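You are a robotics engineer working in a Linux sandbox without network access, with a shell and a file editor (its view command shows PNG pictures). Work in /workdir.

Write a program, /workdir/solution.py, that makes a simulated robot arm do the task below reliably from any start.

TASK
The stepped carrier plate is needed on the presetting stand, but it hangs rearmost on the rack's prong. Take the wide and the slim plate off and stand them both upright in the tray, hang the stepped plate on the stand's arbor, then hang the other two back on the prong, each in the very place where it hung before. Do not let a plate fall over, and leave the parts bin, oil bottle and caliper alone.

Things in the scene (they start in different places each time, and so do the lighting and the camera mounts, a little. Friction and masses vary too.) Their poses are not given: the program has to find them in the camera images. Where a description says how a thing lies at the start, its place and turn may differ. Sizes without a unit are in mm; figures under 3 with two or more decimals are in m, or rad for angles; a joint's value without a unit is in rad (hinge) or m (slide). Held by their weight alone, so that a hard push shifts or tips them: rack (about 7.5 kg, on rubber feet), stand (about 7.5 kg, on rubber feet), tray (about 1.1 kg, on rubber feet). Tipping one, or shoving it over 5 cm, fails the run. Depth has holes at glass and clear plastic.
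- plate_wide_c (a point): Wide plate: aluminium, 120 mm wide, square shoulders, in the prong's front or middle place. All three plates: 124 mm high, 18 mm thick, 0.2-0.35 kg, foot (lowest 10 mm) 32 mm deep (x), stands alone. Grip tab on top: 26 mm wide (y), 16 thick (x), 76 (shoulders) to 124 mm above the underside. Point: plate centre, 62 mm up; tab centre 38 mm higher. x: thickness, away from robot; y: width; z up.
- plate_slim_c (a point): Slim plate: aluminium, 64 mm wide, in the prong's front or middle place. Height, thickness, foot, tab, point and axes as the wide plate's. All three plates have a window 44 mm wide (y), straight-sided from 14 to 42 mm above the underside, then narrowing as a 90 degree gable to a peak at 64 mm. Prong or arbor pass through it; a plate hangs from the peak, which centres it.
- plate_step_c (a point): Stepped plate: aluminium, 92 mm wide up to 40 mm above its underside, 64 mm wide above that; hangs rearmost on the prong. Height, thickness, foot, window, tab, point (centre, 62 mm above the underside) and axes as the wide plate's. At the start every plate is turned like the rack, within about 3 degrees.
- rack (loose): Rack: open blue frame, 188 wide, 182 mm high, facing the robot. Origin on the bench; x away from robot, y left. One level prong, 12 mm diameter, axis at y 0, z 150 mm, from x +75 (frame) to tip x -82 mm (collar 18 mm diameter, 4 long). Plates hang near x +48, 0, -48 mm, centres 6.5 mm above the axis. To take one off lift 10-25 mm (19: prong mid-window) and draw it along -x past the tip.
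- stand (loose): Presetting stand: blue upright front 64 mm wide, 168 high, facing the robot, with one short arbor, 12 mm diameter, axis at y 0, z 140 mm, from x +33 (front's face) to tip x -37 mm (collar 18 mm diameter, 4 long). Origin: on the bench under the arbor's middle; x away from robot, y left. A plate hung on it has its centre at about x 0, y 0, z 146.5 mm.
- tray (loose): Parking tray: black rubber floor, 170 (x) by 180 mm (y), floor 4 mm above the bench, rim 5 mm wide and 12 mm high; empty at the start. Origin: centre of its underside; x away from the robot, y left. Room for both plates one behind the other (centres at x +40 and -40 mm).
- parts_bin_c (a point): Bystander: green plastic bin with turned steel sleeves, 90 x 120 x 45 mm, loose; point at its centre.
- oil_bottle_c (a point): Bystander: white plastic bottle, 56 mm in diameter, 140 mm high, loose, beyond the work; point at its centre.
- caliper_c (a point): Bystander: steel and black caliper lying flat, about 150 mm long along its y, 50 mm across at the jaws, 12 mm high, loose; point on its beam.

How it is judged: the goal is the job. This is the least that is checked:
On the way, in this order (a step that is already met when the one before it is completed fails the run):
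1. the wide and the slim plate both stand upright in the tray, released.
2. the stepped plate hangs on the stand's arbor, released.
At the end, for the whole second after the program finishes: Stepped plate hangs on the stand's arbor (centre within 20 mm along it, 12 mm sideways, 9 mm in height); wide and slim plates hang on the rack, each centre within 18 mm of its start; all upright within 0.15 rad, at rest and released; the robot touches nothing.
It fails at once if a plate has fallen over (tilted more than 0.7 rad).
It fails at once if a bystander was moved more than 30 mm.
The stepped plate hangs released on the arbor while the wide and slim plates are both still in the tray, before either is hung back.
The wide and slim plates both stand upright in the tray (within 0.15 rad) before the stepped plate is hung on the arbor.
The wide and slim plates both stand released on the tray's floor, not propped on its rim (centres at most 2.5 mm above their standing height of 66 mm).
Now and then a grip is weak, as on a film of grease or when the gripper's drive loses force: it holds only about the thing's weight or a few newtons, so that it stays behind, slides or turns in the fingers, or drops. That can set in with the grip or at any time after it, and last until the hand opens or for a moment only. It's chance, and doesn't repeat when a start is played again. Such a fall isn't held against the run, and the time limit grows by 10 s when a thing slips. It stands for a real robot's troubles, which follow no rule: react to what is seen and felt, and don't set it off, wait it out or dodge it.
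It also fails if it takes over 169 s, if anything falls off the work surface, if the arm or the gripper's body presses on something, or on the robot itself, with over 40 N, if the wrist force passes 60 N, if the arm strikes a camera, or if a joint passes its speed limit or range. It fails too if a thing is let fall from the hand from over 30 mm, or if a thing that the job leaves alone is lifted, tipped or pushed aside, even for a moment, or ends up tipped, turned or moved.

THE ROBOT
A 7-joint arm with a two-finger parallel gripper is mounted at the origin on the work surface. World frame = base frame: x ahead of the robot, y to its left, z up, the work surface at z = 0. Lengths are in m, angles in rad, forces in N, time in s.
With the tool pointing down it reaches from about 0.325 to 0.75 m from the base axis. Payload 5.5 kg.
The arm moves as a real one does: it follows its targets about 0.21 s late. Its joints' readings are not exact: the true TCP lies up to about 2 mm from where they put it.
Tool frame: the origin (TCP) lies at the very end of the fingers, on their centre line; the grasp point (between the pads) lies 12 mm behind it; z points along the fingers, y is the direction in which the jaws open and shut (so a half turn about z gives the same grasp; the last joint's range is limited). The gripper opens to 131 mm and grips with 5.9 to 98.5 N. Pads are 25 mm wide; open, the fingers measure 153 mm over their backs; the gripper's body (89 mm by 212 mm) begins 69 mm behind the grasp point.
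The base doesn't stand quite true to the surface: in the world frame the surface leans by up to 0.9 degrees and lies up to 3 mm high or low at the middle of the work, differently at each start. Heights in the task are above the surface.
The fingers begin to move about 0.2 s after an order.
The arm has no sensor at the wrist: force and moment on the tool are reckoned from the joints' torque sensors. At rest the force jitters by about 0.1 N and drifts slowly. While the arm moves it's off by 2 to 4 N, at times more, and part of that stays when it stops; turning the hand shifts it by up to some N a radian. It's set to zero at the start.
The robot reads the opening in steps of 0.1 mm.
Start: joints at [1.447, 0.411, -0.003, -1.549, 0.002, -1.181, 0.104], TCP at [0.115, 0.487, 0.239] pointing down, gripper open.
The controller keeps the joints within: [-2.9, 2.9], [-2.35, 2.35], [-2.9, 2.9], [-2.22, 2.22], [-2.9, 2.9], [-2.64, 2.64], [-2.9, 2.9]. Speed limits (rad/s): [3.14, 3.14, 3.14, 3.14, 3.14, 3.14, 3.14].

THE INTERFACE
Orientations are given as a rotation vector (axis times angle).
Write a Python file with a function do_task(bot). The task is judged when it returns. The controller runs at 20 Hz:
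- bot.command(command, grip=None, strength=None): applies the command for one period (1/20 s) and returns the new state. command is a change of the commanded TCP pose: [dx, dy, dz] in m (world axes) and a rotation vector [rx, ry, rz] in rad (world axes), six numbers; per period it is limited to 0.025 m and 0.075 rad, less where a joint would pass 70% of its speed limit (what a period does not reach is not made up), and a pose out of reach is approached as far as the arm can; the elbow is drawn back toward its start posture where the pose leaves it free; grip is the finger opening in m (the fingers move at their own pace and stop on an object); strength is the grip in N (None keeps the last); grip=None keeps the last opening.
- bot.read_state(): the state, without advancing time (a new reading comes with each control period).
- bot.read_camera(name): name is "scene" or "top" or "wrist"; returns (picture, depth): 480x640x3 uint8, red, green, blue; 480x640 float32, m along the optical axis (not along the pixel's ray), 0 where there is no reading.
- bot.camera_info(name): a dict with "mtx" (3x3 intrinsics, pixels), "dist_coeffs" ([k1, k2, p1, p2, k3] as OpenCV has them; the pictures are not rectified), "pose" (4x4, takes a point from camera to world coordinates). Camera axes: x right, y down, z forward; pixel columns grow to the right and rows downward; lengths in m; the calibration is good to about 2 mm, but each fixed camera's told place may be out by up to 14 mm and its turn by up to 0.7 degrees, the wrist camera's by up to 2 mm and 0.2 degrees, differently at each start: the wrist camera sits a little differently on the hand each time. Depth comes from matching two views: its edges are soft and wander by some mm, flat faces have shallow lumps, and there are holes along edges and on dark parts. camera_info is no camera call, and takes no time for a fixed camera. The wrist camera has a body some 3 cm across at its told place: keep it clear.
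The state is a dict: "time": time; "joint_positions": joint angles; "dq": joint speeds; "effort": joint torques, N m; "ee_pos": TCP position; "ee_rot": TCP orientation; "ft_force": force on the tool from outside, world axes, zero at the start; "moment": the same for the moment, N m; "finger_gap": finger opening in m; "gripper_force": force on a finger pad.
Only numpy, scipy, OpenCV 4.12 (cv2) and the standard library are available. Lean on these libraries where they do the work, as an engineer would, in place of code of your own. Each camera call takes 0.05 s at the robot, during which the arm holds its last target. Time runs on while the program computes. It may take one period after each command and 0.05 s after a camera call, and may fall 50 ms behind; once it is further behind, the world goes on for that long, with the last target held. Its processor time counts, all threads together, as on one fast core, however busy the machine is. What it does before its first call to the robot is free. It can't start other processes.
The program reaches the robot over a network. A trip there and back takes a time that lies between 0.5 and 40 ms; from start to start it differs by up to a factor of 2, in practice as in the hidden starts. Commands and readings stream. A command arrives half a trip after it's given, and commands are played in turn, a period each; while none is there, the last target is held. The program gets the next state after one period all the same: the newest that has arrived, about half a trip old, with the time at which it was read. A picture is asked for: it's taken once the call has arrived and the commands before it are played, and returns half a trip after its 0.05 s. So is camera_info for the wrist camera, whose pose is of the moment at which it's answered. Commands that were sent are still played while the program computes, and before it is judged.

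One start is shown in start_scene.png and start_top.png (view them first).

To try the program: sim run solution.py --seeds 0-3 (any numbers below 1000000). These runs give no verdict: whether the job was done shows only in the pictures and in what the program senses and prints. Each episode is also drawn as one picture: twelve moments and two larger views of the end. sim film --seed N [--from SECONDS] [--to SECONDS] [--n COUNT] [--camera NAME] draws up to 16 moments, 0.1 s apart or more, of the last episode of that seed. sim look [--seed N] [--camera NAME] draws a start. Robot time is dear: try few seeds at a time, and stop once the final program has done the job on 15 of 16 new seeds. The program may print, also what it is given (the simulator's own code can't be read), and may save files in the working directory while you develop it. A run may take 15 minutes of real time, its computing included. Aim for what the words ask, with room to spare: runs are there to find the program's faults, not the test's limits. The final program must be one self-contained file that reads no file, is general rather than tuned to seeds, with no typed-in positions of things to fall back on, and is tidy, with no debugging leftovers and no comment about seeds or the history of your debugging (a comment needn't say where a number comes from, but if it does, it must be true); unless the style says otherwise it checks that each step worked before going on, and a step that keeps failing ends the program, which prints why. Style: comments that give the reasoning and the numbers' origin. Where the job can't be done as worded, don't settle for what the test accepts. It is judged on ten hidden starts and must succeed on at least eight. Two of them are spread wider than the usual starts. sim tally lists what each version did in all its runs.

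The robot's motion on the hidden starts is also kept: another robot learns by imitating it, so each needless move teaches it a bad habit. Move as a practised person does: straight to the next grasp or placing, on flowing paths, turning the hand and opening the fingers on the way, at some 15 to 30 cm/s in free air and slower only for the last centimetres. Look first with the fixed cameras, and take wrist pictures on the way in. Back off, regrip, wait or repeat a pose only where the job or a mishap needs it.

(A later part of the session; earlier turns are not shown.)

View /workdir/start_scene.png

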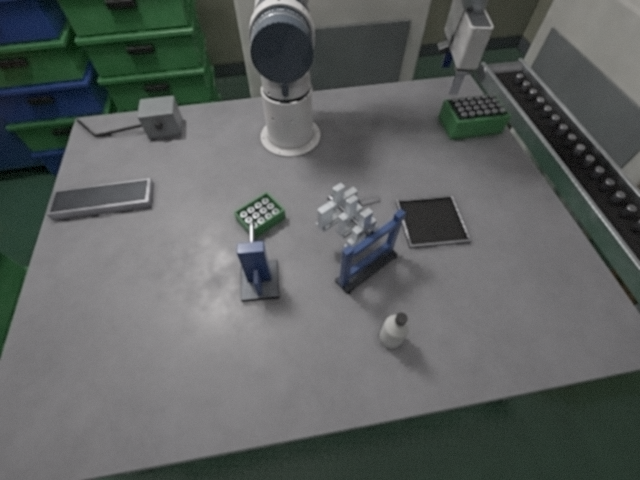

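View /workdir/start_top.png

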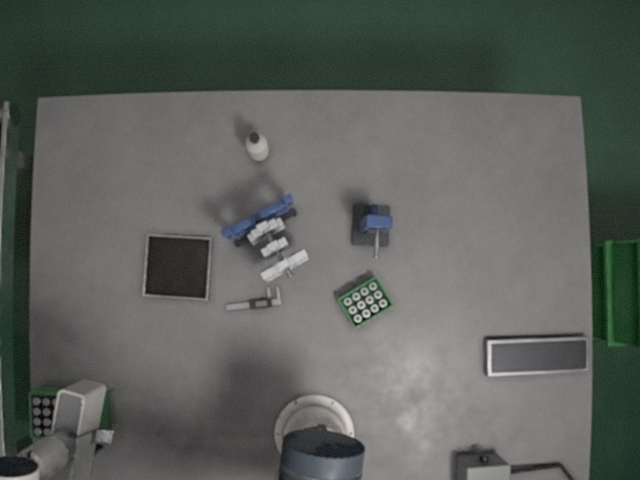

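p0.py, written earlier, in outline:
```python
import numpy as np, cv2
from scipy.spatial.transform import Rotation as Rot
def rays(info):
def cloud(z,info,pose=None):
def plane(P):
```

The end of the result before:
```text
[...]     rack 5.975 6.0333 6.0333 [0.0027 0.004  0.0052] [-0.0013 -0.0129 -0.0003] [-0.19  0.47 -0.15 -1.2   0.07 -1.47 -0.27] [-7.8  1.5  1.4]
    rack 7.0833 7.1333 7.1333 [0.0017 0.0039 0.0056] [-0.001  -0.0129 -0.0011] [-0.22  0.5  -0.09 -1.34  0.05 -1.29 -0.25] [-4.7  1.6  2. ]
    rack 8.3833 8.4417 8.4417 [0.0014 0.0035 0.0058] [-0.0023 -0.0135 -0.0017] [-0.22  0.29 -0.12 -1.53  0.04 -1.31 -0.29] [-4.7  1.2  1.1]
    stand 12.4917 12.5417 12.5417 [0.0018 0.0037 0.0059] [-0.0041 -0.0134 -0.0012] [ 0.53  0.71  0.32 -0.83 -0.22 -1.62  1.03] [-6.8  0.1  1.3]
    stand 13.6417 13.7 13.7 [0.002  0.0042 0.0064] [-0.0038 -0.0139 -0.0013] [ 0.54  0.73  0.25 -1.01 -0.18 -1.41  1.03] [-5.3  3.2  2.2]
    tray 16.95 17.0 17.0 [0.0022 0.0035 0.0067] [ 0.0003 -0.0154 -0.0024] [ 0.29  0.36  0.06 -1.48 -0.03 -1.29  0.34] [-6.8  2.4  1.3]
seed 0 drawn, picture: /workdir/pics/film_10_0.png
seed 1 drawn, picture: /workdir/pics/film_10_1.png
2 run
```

```bash
cd /workdir; cat > v2.py <<'E'
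import pickle,glob,cv2,numpy as np,sys
from p0 import *
np.set_printoptions(precision=4,suppress=True,linewidth=200)
fs=sorted(glob.glob('data/ex_*'))
D=pickle.load(open(fs[0],'rb'))
o=[]
for n,im,z,i,s in D['shots']:
    H=cloud(z,i)[...,2]
    c=cv2.applyColorMap(np.clip(H/0.24*255,0,255).astype(np.uint8),cv2.COLORMAP_TURBO);c[z==0]=0
    o.append(np.vstack([im[...,::-1],c]))
cv2.imwrite('a.png',np.hstack(o[:3]));cv2.imwrite('b.png',np.hstack(o[3:]))
for st,c in D['log'][:130:2]: print(round(st['time'],3),c,st['ee_pos']-c,st['ft_force'].round(1),st['finger_gap'])
E
python3 v2.py
```

View /workdir/a.png

View /workdir/b.png

View /workdir/pics/film_10_1.png

```text
0.167 [0.1137 0.4823 0.233 ] [-0.0005  0.0003 -0.0002] [ 0.2 -0.3  0.2] 0.13112700000000002
0.267 [0.1181 0.4799 0.2352] [-0.0048  0.0028 -0.0024] [ 0.1 -0.6  0.3] 0.13112700000000002
0.367 [0.1262 0.4755 0.2395] [-0.0126  0.0071 -0.0064] [-1.  -0.6 -0.6] 0.13112700000000002
0.467 [0.1374 0.4693 0.2453] [-0.0181  0.0118 -0.0077] [-3.  -0.3 -2.7] 0.13112700000000002
0.567 [0.1512 0.4617 0.2525] [-0.0221  0.0157 -0.0083] [-1.2  0.7 -2. ] 0.13112700000000002
0.667 [0.167  0.453  0.2607] [-0.0263  0.0188 -0.0096] [-0.8  0.4 -0.7] 0.13112700000000002
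0.767 [0.1842 0.4436 0.2697] [-0.0296  0.0212 -0.011 ] [-1.   2.  -0.8] 0.13112700000000002
0.867 [0.2021 0.4338 0.279 ] [-0.0318  0.0228 -0.012 ] [ 0.2 -0.   0.1] 0.13112700000000002
0.967 [0.2201 0.4239 0.2884] [-0.033   0.0237 -0.0125] [ 0.8  0.8 -1.7] 0.13112700000000002
1.067 [0.2377 0.4142 0.2975] [-0.0331  0.024  -0.0126] [ 0.9 -0.  -0.4] 0.13112700000000002
1.167 [0.2542 0.4051 0.3062] [-0.032   0.0233 -0.012 ] [ 0.6  0.2 -0.3] 0.13112700000000002
1.267 [0.2691 0.397  0.3139] [-0.0297  0.022  -0.0108] [ 1.8 -0.8  0.9] 0.13112700000000002
1.367 [0.2817 0.39   0.3205] [-0.0262  0.0199 -0.009 ] [ 0.9  0.2 -0.7] 0.13112700000000002
1.467 [0.2915 0.3847 0.3256] [-0.0215  0.0171 -0.0066] [ 2.8 -0.1 -0.4] 0.13112700000000002
1.567 [0.2978 0.3812 0.3288] [-0.0157  0.0139 -0.0032] [ 1.  -0.3 -0.7] 0.13112700000000002
1.667 [0.3  0.38 0.33] [-0.0089  0.0101  0.0008] [ 3.4  1.2 -1.9] 0.13112700000000002
1.767 [0.3017 0.3803 0.33  ] [-0.0046  0.0062  0.004 ] [ 3.5  0.3 -2.7] 0.13112700000000002
1.867 [0.3065 0.3811 0.33  ] [-0.0056  0.003   0.0058] [ 3.1  0.1 -2. ] 0.13112700000000002
1.967 [0.314  0.3824 0.33  ] [-0.0093  0.0015  0.0081] [ 3.9 -0.2 -1.3] 0.11652100000000001
2.067 [0.3239 0.3841 0.33  ] [-0.0148  0.0017  0.0077] [ 2.3 -1.  -2.5] 0.09417600000000001
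2.167 [0.3357 0.3861 0.33  ] [-0.0194  0.0012  0.0067] [ 2.4 -0.4 -2.3] 0.07085000000000001
2.267 [0.3492 0.3884 0.33  ] [-0.0231  0.0004  0.0062] [ 0.1 -1.7 -0.4] 0.061367000000000005
2.367 [0.3639 0.3909 0.33  ] [-0.026  -0.0002  0.0063] [ 2.2 -3.5 -2.5] 0.060168000000000006
2.467 [0.3794 0.3935 0.33  ] [-0.0284 -0.0006  0.0063] [ 3.1 -2.5 -0.4] 0.060059
2.567 [0.3954 0.3962 0.33  ] [-0.0302 -0.0008  0.0061] [ 4.7 -3.3 -0.1] 0.05995
2.667 [0.4115 0.399  0.33  ] [-0.0313 -0.0006  0.0059] [ 3.9 -3.4 -0.7] 0.05995
2.767 [0.4274 0.4016 0.33  ] [-0.0315 -0.0006  0.0057] [ 3.8 -4.1 -0.9] 0.05995
2.867 [0.4425 0.4042 0.33  ] [-0.0308 -0.0005  0.0055] [ 3.4 -6.1 -0.4] 0.05995
2.967 [0.4567 0.4066 0.33  ] [-0.0293 -0.0002  0.0053] [ 5.2 -4.7  0. ] 0.05995
3.067 [0.4694 0.4088 0.33  ] [-0.027   0.0001  0.005 ] [ 7.6 -5.8 -1.3] 0.05995
3.167 [0.4803 0.4106 0.33  ] [-0.024   0.0006  0.0047] [ 5.7 -7.3 -1.3] 0.05995
3.267 [0.489  0.4121 0.33  ] [-0.0202  0.0011  0.0044] [ 4.5 -7.2  1.2] 0.05995
3.367 [0.4952 0.4132 0.33  ] [-0.0156  0.0018  0.004 ] [ 3.4 -9.  -0.3] 0.05995
3.467 [0.4985 0.4137 0.33  ] [-0.0103  0.0025  0.0036] [ 2.3 -6.4  0.8] 0.05995
3.567 [0.499  0.4138 0.33  ] [-0.0046  0.0033  0.0033] [ 2.8 -6.9 -0.2] 0.05995
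3.667 [0.499  0.4138 0.33  ] [-0.0012  0.0036  0.0037] [ 3.5 -8.  -1.5] 0.05995
3.767 [0.499  0.4138 0.33  ] [0.0003 0.004  0.0049] [ 3.6 -8.  -1.5] 0.05995
3.867 [0.499  0.4138 0.33  ] [0.0009 0.0043 0.004 ] [ 3.5 -8.6 -1.6] 0.05995
3.967 [0.499  0.4138 0.33  ] [0.0018 0.0049 0.0038] [ 3.2 -8.4 -0.8] 0.05995
4.125 [0.4992 0.4137 0.3284] [0.0018 0.0047 0.0062] [ 4.  -7.9 -0.8] 0.05995
4.225 [0.5011 0.4133 0.3172] [-0.0007  0.0042  0.0175] [ 4.7 -7.4 -0.2] 0.05995
4.325 [0.504  0.4126 0.2998] [-0.0023  0.0051  0.0304] [ 4.1 -7.4 -0.1] 0.05995
4.425 [0.5071 0.4119 0.281 ] [-0.0036  0.0057  0.0379] [ 4.8 -7.5 -0.5] 0.05995
4.525 [0.5096 0.4113 0.2661] [-0.0039  0.0066  0.0399] [ 5.1 -9.2  2.4] 0.05995
4.625 [0.5106 0.411  0.26  ] [-0.0025  0.0072  0.0328] [ 4.  -8.3  1.5] 0.05995
4.725 [0.5106 0.411  0.26  ] [-0.0012  0.0065  0.0204] [ 4.4 -7.5  0.5] 0.05995
4.825 [0.5106 0.411  0.26  ] [0.0002 0.0054 0.0133] [ 4.8 -8.  -0.1] 0.05995
4.925 [0.5106 0.411  0.26  ] [0.0013 0.0041 0.0098] [ 4.8 -7.3 -0.3] 0.05995
5.025 [0.5106 0.411  0.26  ] [0.0024 0.0024 0.0083] [ 3.9 -7.9 -0.3] 0.05995
5.125 [0.5106 0.411  0.26  ] [0.0023 0.0027 0.0066] [ 4.5 -8.4 -0.2] 0.05995
5.275 [0.5063 0.4121 0.2619] [0.0059 0.0026 0.0027] [ 4.2 -9.3  1. ] 0.05995
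5.375 [0.4949 0.4148 0.267 ] [ 0.0155 -0.0004 -0.0041] [ 5.2 -7.9  0.3] 0.05995
5.475 [0.4791 0.4185 0.2741] [ 0.027  -0.0053 -0.0088] [ 6.8 -9.6 -1.2] 0.05995
5.575 [0.4614 0.4227 0.282 ] [ 0.034  -0.0054 -0.0094] [ 7.  -8.8 -1.4] 0.05995
5.675 [0.4443 0.4267 0.2896] [ 0.0348 -0.0026 -0.009 ] [ 6.9 -9.2 -0.7] 0.05995
5.775 [0.4304 0.43   0.2958] [ 0.0314 -0.0009 -0.0073] [ 5.6 -7.4 -1.2] 0.05995
5.875 [0.4222 0.4319 0.2995] [ 0.025   0.0003 -0.0034] [ 7.2 -7.7 -1.2] 0.05995
5.975 [0.4211 0.4322 0.3   ] [0.0142 0.0032 0.0015] [ 6.  -8.8  0.2] 0.05995
6.075 [0.4211 0.4322 0.3   ] [0.0076 0.0046 0.0043] [ 5.8 -6.6 -1.4] 0.05995
6.175 [0.4211 0.4322 0.3   ] [0.0053 0.0036 0.005 ] [ 6.6 -6.5 -1.6] 0.05995
6.275 [0.4211 0.4322 0.3   ] [0.0044 0.0022 0.0052] [ 7.1 -7.  -2.2] 0.05995
6.375 [0.4211 0.4322 0.3   ] [0.0032 0.0024 0.0054] [ 7.9 -7.2 -1.5] 0.05995
6.533 [0.4211 0.432  0.3   ] [0.0008 0.005  0.0054] [ 6.5 -8.1 -0.7] 0.05995
6.633 [0.421  0.4299 0.3   ] [0.0005 0.0073 0.0056] [ 6.3 -7.6 -0.5] 0.05995
6.733 [0.421  0.4259 0.3   ] [0.0003 0.0097 0.0055] [ 6.4 -6.6 -1. ] 0.05995
```

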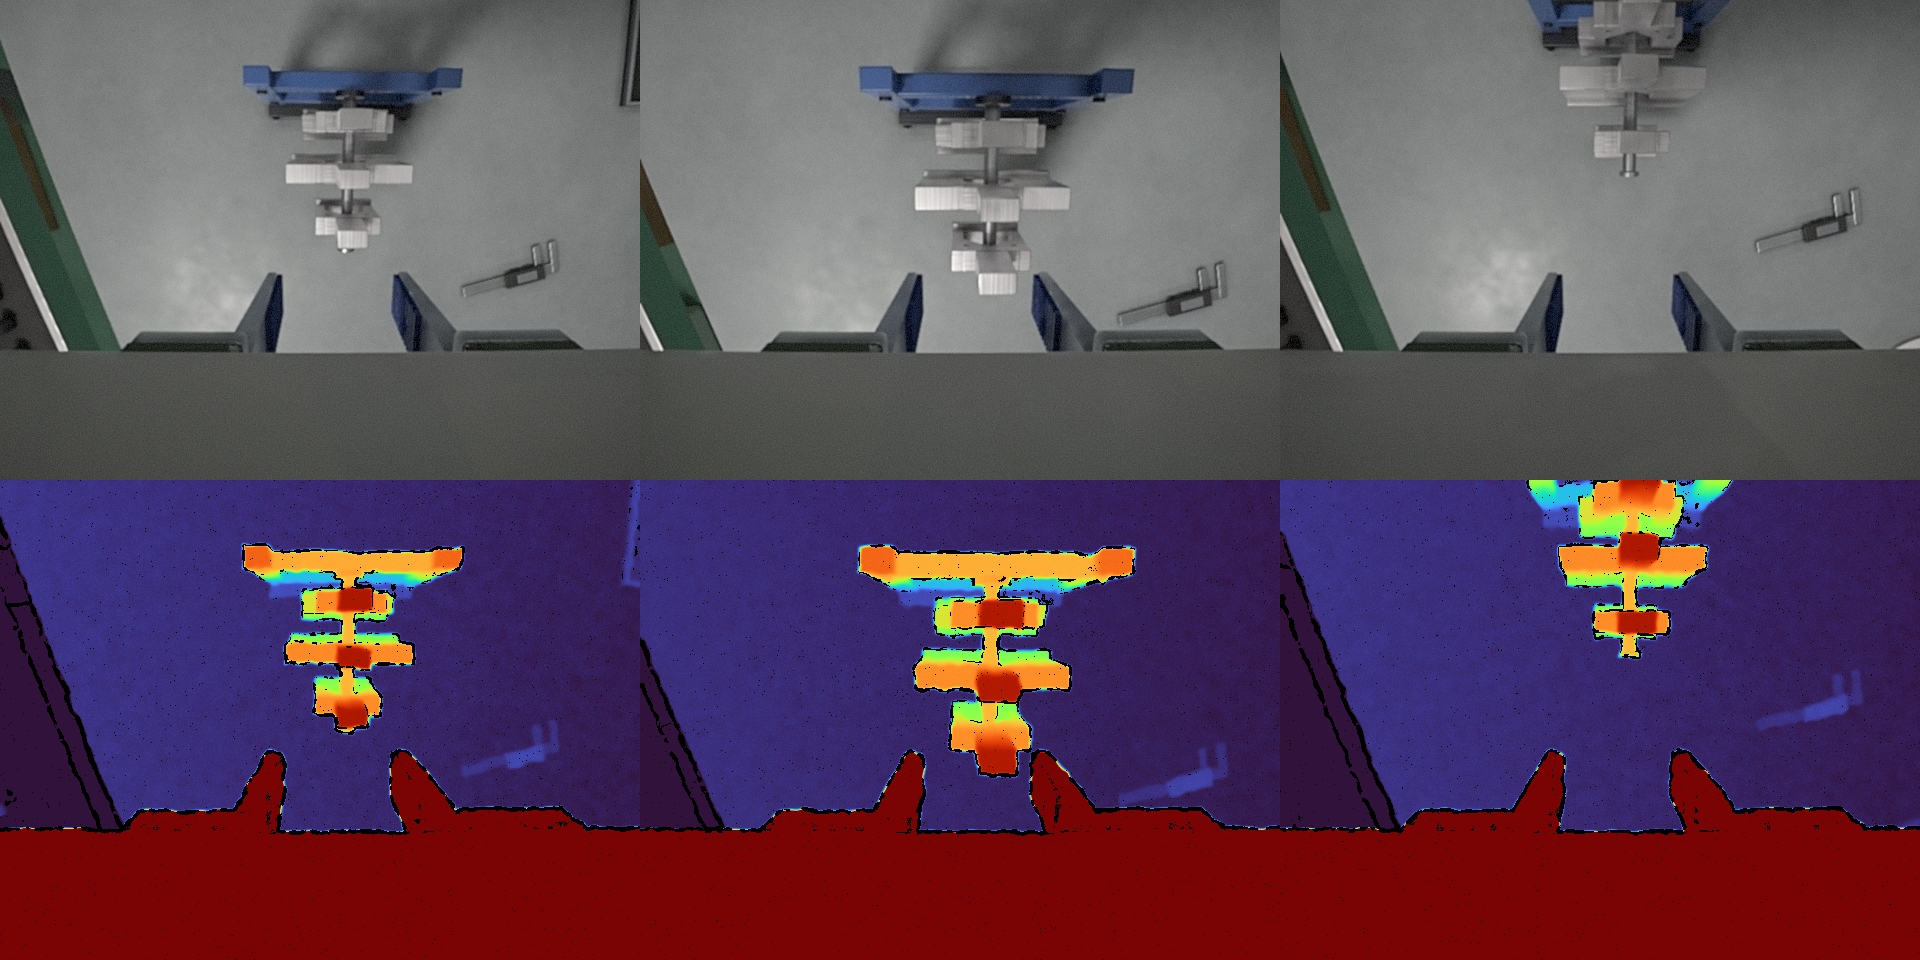

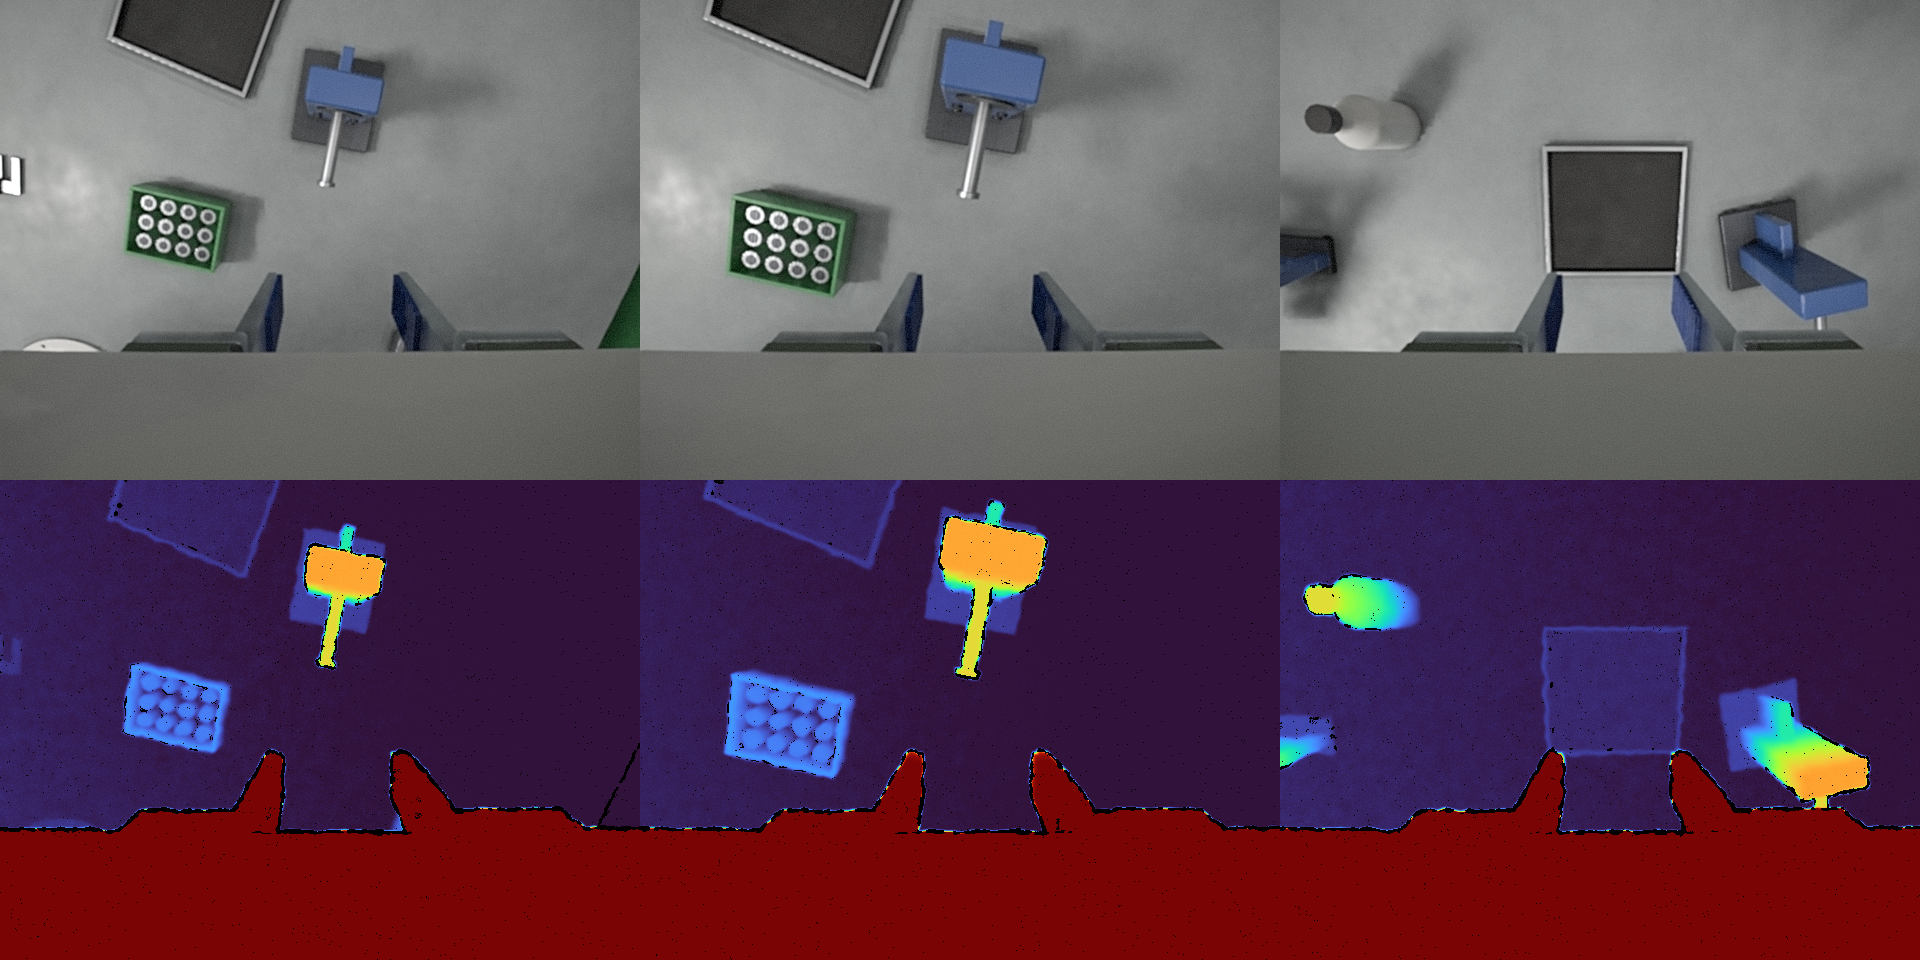

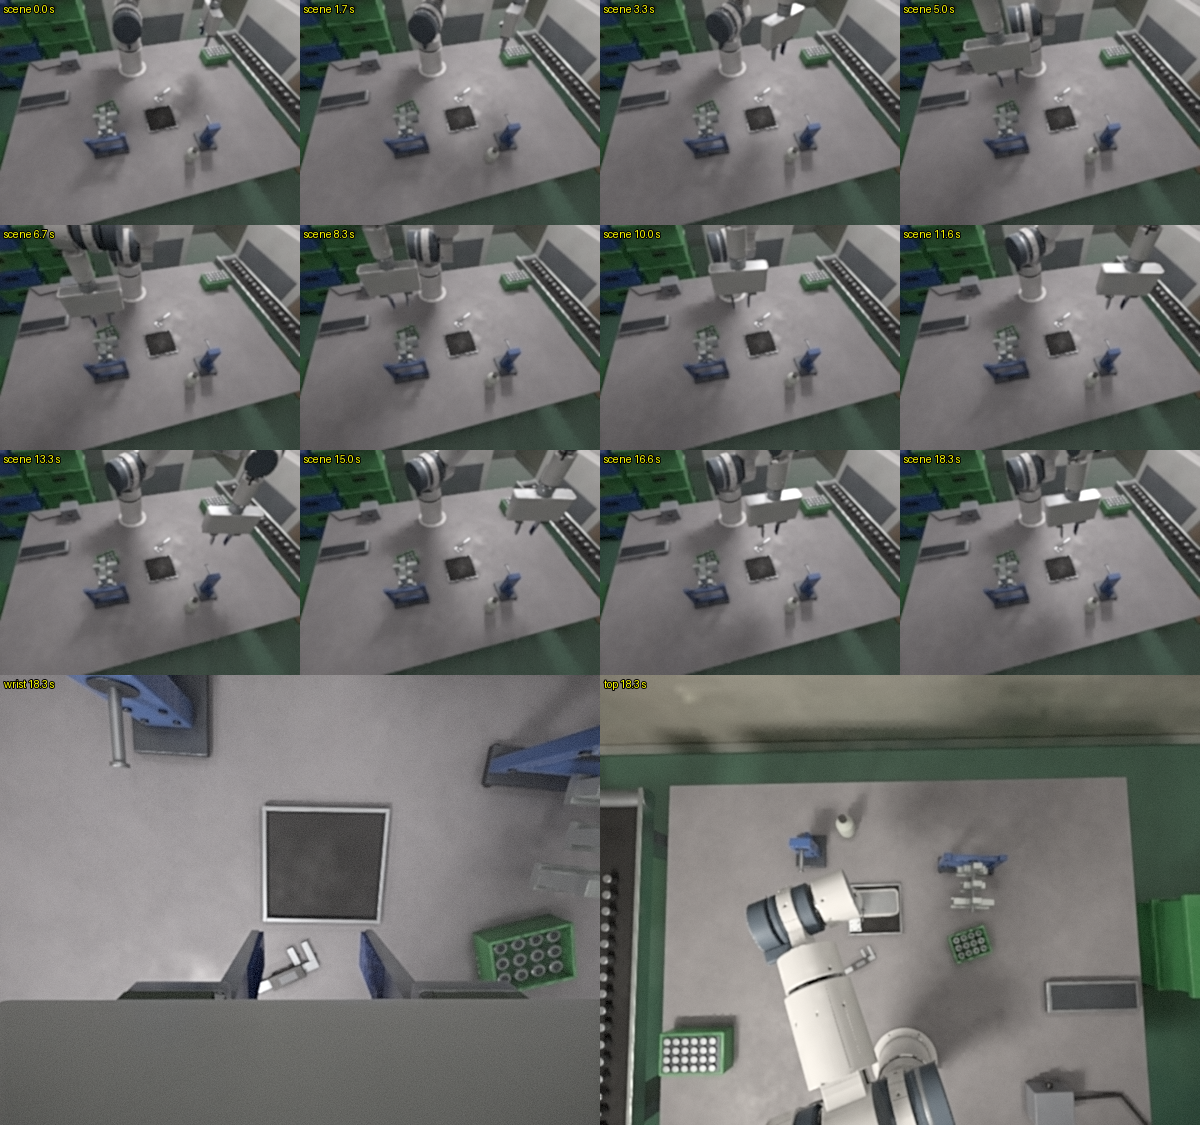

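```bash
cd /workdir; cat > v3.py <<'E'
import pickle,glob,cv2,numpy as np,sys
from p0 import *
from scipy.optimize import least_squares
np.set_printoptions(precision=4,suppress=True,linewidth=200)
Ds=[pickle.load(open(f,'rb')) for f in sorted(glob.glob('data/ex_*'))]
Q=np.array([s['joint_positions'] for D in Ds for s,c in D['log'][::5]]);X=np.array([s['ee_pos'] for D in Ds for s,c in D['log'][::5]])
import itertools
def fk(p,sg):
    R=np.tile(np.eye(3),(len(Q),1,1));x=np.zeros((len(Q),3))
    for i,a in enumerate('zyzyzyz'):
        R=R@Rot.from_euler(a,Q[:,i]*sg[i]).as_matrix()
        x=x+R@np.array([p[7+i],0,p[i]])*1
    return x
best=min(((least_squares(lambda p:(fk(p,(1,1,a,b,c,d,1))-X).ravel(),np.r_[[.3,.2,.2,.2,.2,.1,.2],np.zeros(7)],max_nfev=10),(a,b,c,d)) for a,b,c,d in itertools.product([1,-1],repeat=4)),key=lambda r:r[0].cost)
print(best[1],best[0].x,best[0].fun.std())
rows=[]
for D in Ds:
  o=[]
  for n,im,z,i,s in D['shots']:
    P=cloud(z,i);ok=(z>0);c=plane(P[ok&(P[...,2]<0.04)][::11]);H=P[...,2]-P[...,:2]@c[:2]-c[2]
    a=D['o'][n];print(n,c,c[:2]@a[:2]+c[2],np.median(H[ok&(H>0.21)&(H<0.225)]) if n=='rack' else '')
    q=(P[...,:2]-a[:2])@Rot.from_euler('z',a[2]).as_matrix()[:2,:2]
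    m=ok&(abs(q)<0.13).all(-1)&(H<0.225)
    img=np.zeros((1000,520,3),np.uint8)
    for k in range(-120,121,20):
        img[:520,260+2*k]=60;img[260+2*k,:]=60;img[520:,260+2*k]=60
    for k in range(0,240,20): img[980-2*k,:]=60
    col=cv2.applyColorMap(np.clip(H[m]/0.24*255,0,255).astype(np.uint8)[:,None],cv2.COLORMAP_TURBO)[:,0];od=np.argsort(H[m])
    u=(260+q[m][:,0]*2000).astype(int)[od];v=(260-q[m][:,1]*2000).astype(int)[od]
    img[v,u]=col[od];img[np.clip((980-H[m]*2000).astype(int),0,999)[od],u]=im[m][od][:,::-1]
    o.append(img)
  rows.append(np.hstack([o[0],o[1],o[3],o[4]]))
cv2.imwrite('a.png',rows[1])
E
python3 v3.py
```

View /workdir/a.png

```text
(1, -1, 1, -1) [ 0.2686  0.3234  0.2187 -0.2669  0.608   1.2402 -0.7821 -0.77    0.3397 -0.4001 -0.4868  0.4525 -0.761  -0.016 ] 0.023161005303833356
rack [0.0022 0.0084 0.0031] 0.007678354044830586 0.2172419075774544
rack [0.0001 0.0086 0.0028] 0.006336414334684933 0.21740927710665642
rack [0.0018 0.0093 0.0025] 0.007237077560231913 0.21735362194772406
stand [-0.0034  0.0097  0.0056] 0.000941919062065243 
stand [-0.0027  0.0107  0.0052] 0.0006444667509549942 
tray [-0.0034  0.0078  0.0062] 0.0032996662209208646 
rack [-0.0173 -0.0015  0.0124] 0.0031935575528080386 0.21618525962544605
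rack [-0.0193 -0.0003  0.0126] 0.002053851090558896 0.21619270898654092
rack [-0.0155 -0.0013  0.0109] 0.002662747738587868 0.21598800651138073
stand [-0.0119 -0.004   0.0107] 0.0017313736070084674 
stand [-0.0131 -0.0052  0.0114] 0.0012042159828186613 
tray [-0.0147 -0.0042  0.0113] 0.0035650636070615836
```

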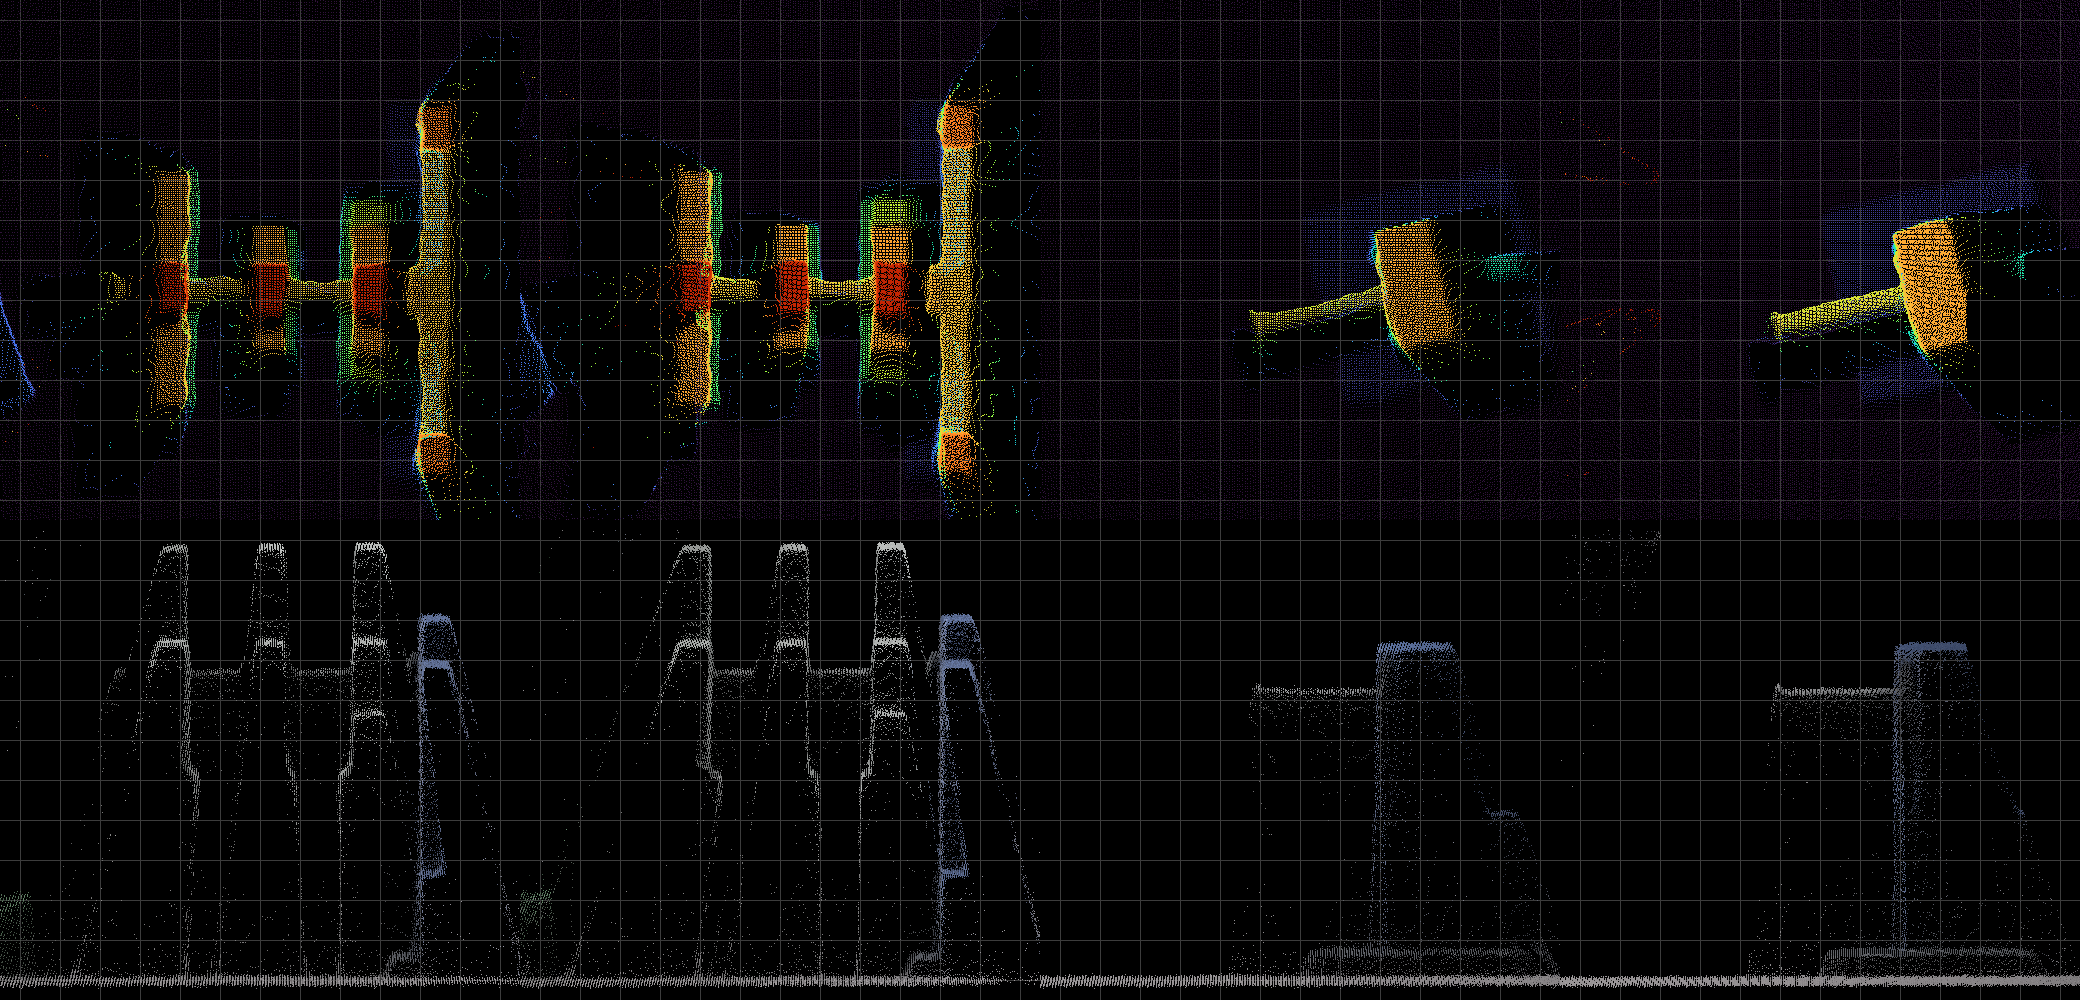

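```bash
cd /workdir; cat > k.py <<'E'
import pickle,glob,numpy as np
from p0 import *
from scipy.optimize import least_squares
np.set_printoptions(precision=4,suppress=True,linewidth=200)
Ds=[pickle.load(open(f,'rb')) for f in sorted(glob.glob('data/ex_*'))]
Q=np.array([s['joint_positions'] for D in Ds for s,c in D['log'][::5]]);X=np.array([s['ee_pos'] for D in Ds for s,c in D['log'][::5]]);RR=Rot.from_rotvec([s['ee_rot'] for D in Ds for s,c in D['log'][::5]])
import itertools
for sg in itertools.product([1,-1],repeat=4):
    sg=(1,1,sg[0],-1,sg[1],sg[2],sg[3])
    R=np.tile(np.eye(3),(len(Q),1,1));A=[]
    for i,a in enumerate('zyzyzyz'):
        R=R@Rot.from_euler(a,Q[:,i]*sg[i]).as_matrix()
        if i in(0,2,4,6):A.append(R[:,:,2].ravel())
        if i in(0,2,4): A.append(R[:,:,0].ravel())
    A=np.array(A).T;c=np.linalg.lstsq(A,X.ravel(),rcond=None)[0];print(sg,c,(A@c-X.ravel()).std(),(Rot.from_matrix(R).inv()*RR).as_matrix().std(0).max())
n,im,z,i,s=Ds[0]['shots'][3]
P=(cloud(z,i)[z>0]-s['ee_pos'])@Rot.from_rotvec(s['ee_rot']).as_matrix()
for zz in np.arange(-0.1,0.005,0.008):
    q=P[(abs(P[:,2]-zz)<0.004)&(abs(P[:,0])<0.06)]
    if len(q)>10: print(round(zz,3),len(q),np.percentile(q[:,0],[2,50,98]),np.percentile(abs(q[:,1]),[2,50,98]))
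E
python3 k.py
sed '/^def do_task/,$d' ex.py > ex2.py; cat >> ex2.py <<'E'
def do_task(bot):
    D={'log':[],'shots':[]}
    def c(d,n):
        for _ in range(n): D['log'].append(bot.command(np.r_[d,0,0,0]))
    def shot():
        s0=bot.read_state();im,z=bot.read_camera('wrist');s1=bot.read_state();D['log'].append(s1);D['shots'].append((im,z,s0,s1))
    D['i']=bot.camera_info('wrist');D['s']=bot.read_state()
    c([0,0,0],10);shot()
    for sg in (1,-1):
        c([0,0,sg*0.01],8);shot();c([0,0,sg*0.01],5);shot();c([0,0,sg*0.01],3);c([0,0,0],10);shot()
    c([0.01,0,0],8);shot();c([0,0,0],6)
    pickle.dump(D,open(f'data/tm_{int(time.time()*1000)}.pkl','wb'))
E
sim run ex2.py --seeds 2-4 | grep ran
cat > t.py <<'E'
import pickle,glob
from p0 import *
from scipy.interpolate import CubicSpline
for f in sorted(glob.glob('data/tm_*')):
    D=pickle.load(open(f,'rb'));t,ix=np.unique([s['time'] for s in D['log']],return_index=True);Z=CubicSpline(t,[D['log'][i]['ee_pos'][2] for i in ix])
    def T(s):
        T=np.eye(4);T[:3,:3]=Rot.from_rotvec(s['ee_rot']).as_matrix();T[:3,3]=s['ee_pos'];return T
    X=np.linalg.inv(T(D['s']))@D['i']['pose'];h0=None
    for im,z,s0,s1 in D['shots']:
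        P=cloud(z,D['i'],T(s1)@X);h=np.median(P[200:260,250:400,2][z[200:260,250:400]>0]);h0=h if h0 is None else h0
        v=Z(s1['time'],1);print(s0['time'],s1['time'],t[t>s1['time']][:2],'v %.3f dh %.4f dt %.3f'%(v,h-h0,-(h-h0)/v))
    cv2.imwrite('a.png',np.hstack([D['shots'][0][0],D['shots'][-1][0]])[...,::-1])
E
python3 t.py
```

```text
(1, 1, 1, -1, 1, 1, 1) [-0.1374 -0.0913  0.5955 -0.0153  0.375   0.1326  0.1027] 0.030164267673572026 0.6703284036436157
(1, 1, 1, -1, 1, 1, -1) [-0.1374 -0.0913  0.5955 -0.0153  0.375   0.1326  0.1027] 0.030164267673572026 0.2043787359213661
(1, 1, 1, -1, 1, -1, 1) [ 2.0687 -0.1934  0.6664 -0.0276  0.4199 -0.1383  2.4387] 0.027307007832457438 3.7372352502206384e-16
(1, 1, 1, -1, 1, -1, -1) [ 2.0687 -0.1934  0.6664 -0.0276  0.4199 -0.1383  2.4387] 0.027307007832457438 0.6980783174194672
(1, 1, 1, -1, -1, 1, 1) [-0.4339 -0.4223  0.5517  0.0923  0.6437 -0.7618 -0.3839] 0.025942081301951005 0.6762443948807628
(1, 1, 1, -1, -1, 1, -1) [-0.4339 -0.4223  0.5517  0.0923  0.6437 -0.7618 -0.3839] 0.025942081301951005 0.17857610661904888
(1, 1, 1, -1, -1, -1, 1) [-0.3837 -0.3449  0.5755  0.0943  0.5487 -0.0393 -0.2692] 0.026804801834459574 0.10939075678052404
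(1, 1, 1, -1, -1, -1, -1) [-0.3837 -0.3449  0.5755  0.0943  0.5487 -0.0393 -0.2692] 0.026804801834459574 0.6891370161145901
(1, 1, -1, -1, 1, 1, 1) [-0.0725  0.7818  0.5445 -0.3486 -0.2079  0.6968  0.4206] 0.03615959727571189 0.6540446516652216
(1, 1, -1, -1, 1, 1, -1) [-0.0725  0.7818  0.5445 -0.3486 -0.2079  0.6968  0.4206] 0.03615959727571189 0.2779079643398008
(1, 1, -1, -1, 1, -1, 1) [-0.1496  0.6481  0.4752 -0.3036 -0.0626 -0.0123  0.1256] 0.03761891099838354 0.27104113983594796
(1, 1, -1, -1, 1, -1, -1) [-0.1496  0.6481  0.4752 -0.3036 -0.0626 -0.0123  0.1256] 0.03761891099838354 0.6801672496235539
(1, 1, -1, -1, -1, 1, 1) [ 0.3951  0.5625  0.5151 -0.1999 -0.0959  1.3112  0.6892] 0.03625202111621676 0.6603127174103828
(1, 1, -1, -1, -1, 1, -1) [ 0.3951  0.5625  0.5151 -0.1999 -0.0959  1.3112  0.6892] 0.03625202111621676 0.27919436197464803
(1, 1, -1, -1, -1, -1, 1) [-1.9793  0.6318  0.4137 -0.2587 -0.0278  0.048  -1.8444] 0.036379985574949696 0.28071601432786364
(1, 1, -1, -1, -1, -1, -1) [-1.9793  0.6318  0.4137 -0.2587 -0.0278  0.048  -1.8444] 0.036379985574949696 0.6805469722174174
-0.1 5382 [0.0235 0.0256 0.0265] [0.0018 0.0425 0.0897]
-0.092 2851 [0.0193 0.0219 0.0232] [0.0119 0.0474 0.0776]
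-0.084 1749 [0.0146 0.0217 0.0227] [0.0279 0.0469 0.0723]
-0.076 443 [0.0075 0.0137 0.0194] [0.0055 0.0357 0.0959]
-0.068 527 [0.0035 0.0104 0.0141] [0.0184 0.0342 0.1014]
-0.06 708 [-0.0016  0.0098  0.0111] [0.0296 0.0345 0.0891]
-0.052 1130 [-0.0059  0.006   0.0114] [0.0299 0.0327 0.0602]
-0.044 854 [-0.0089  0.0089  0.0115] [0.0292 0.0308 0.0427]
-0.036 638 [-0.0127  0.0091  0.0113] [0.0291 0.0306 0.0429]
-0.028 533 [-0.0137  0.0089  0.0109] [0.0291 0.0309 0.0444]
-0.02 442 [-0.0169  0.0086  0.0113] [0.0289 0.0308 0.0409]
-0.012 327 [-0.0263  0.008   0.0111] [0.029  0.0311 0.0406]
-0.004 123 [-0.0315  0.0052  0.0104] [0.0297 0.032  0.051 ]
0.004 58 [-0.0405  0.0015  0.0081] [0.0309 0.033  0.1348]
seed 2: ran (5.52 s)
seed 3: ran (5.52 s)
seed 4: ran (5.53 s)
0.5 0.5583 [0.6083 0.6583] v 0.000 dh 0.0000 dt -0.000
0.9583 1.0083 [1.0583 1.1083] v 0.188 dh 0.0094 dt -0.050
1.2583 1.3083 [1.3583 1.4083] v 0.185 dh 0.0095 dt -0.051
1.9583 2.0167 [2.0667 2.1167] v 0.005 dh 0.0009 dt -0.185
2.4167 2.4667 [2.5167 2.5667] v -0.188 dh -0.0088 dt -0.047
2.7167 2.7667 [2.8167 2.8667] v -0.186 dh -0.0090 dt -0.048
3.4167 3.475 [3.525 3.575] v -0.009 dh -0.0007 dt -0.077
3.875 3.925 [3.975 4.025] v -0.002 dh -0.0005 dt -0.281
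0.5 0.5583 [0.6083 0.6583] v 0.000 dh 0.0000 dt -0.000
0.9583 1.0083 [1.0583 1.1083] v 0.188 dh 0.0092 dt -0.049
1.2583 1.3083 [1.3583 1.4083] v 0.186 dh 0.0088 dt -0.048
1.9583 2.0083 [2.0583 2.1083] v 0.005 dh -0.0003 dt 0.057
2.4083 2.4667 [2.5167 2.5667] v -0.187 dh -0.0096 dt -0.051
2.7167 2.7667 [2.8167 2.8667] v -0.185 dh -0.0094 dt -0.051
3.4167 3.4667 [3.5167 3.5667] v -0.009 dh -0.0004 dt -0.046
3.8667 3.9167 [3.9667 4.0167] v -0.002 dh 0.0005 dt 0.293
0.5 0.55 [0.6  0.65] v -0.001 dh 0.0000 dt 0.000
0.95 1.0083 [1.0583 1.1083] v 0.186 dh 0.0108 dt -0.058
1.2583 1.3083 [1.3583 1.4083] v 0.184 dh 0.0089 dt -0.049
1.9583 2.0083 [2.0583 2.1083] v 0.007 dh 0.0001 dt -0.020
2.4083 2.4583 [2.5083 2.5583] v -0.189 dh -0.0093 dt -0.049
2.7083 2.7583 [2.8083 2.8583] v -0.186 dh -0.0093 dt -0.050
3.4083 3.4583 [3.5083 3.5583] v -0.009 dh -0.0005 dt -0.055
3.8583 3.9167 [3.9667 4.0167] v -0.002 dh 0.0000 dt 0.007
```

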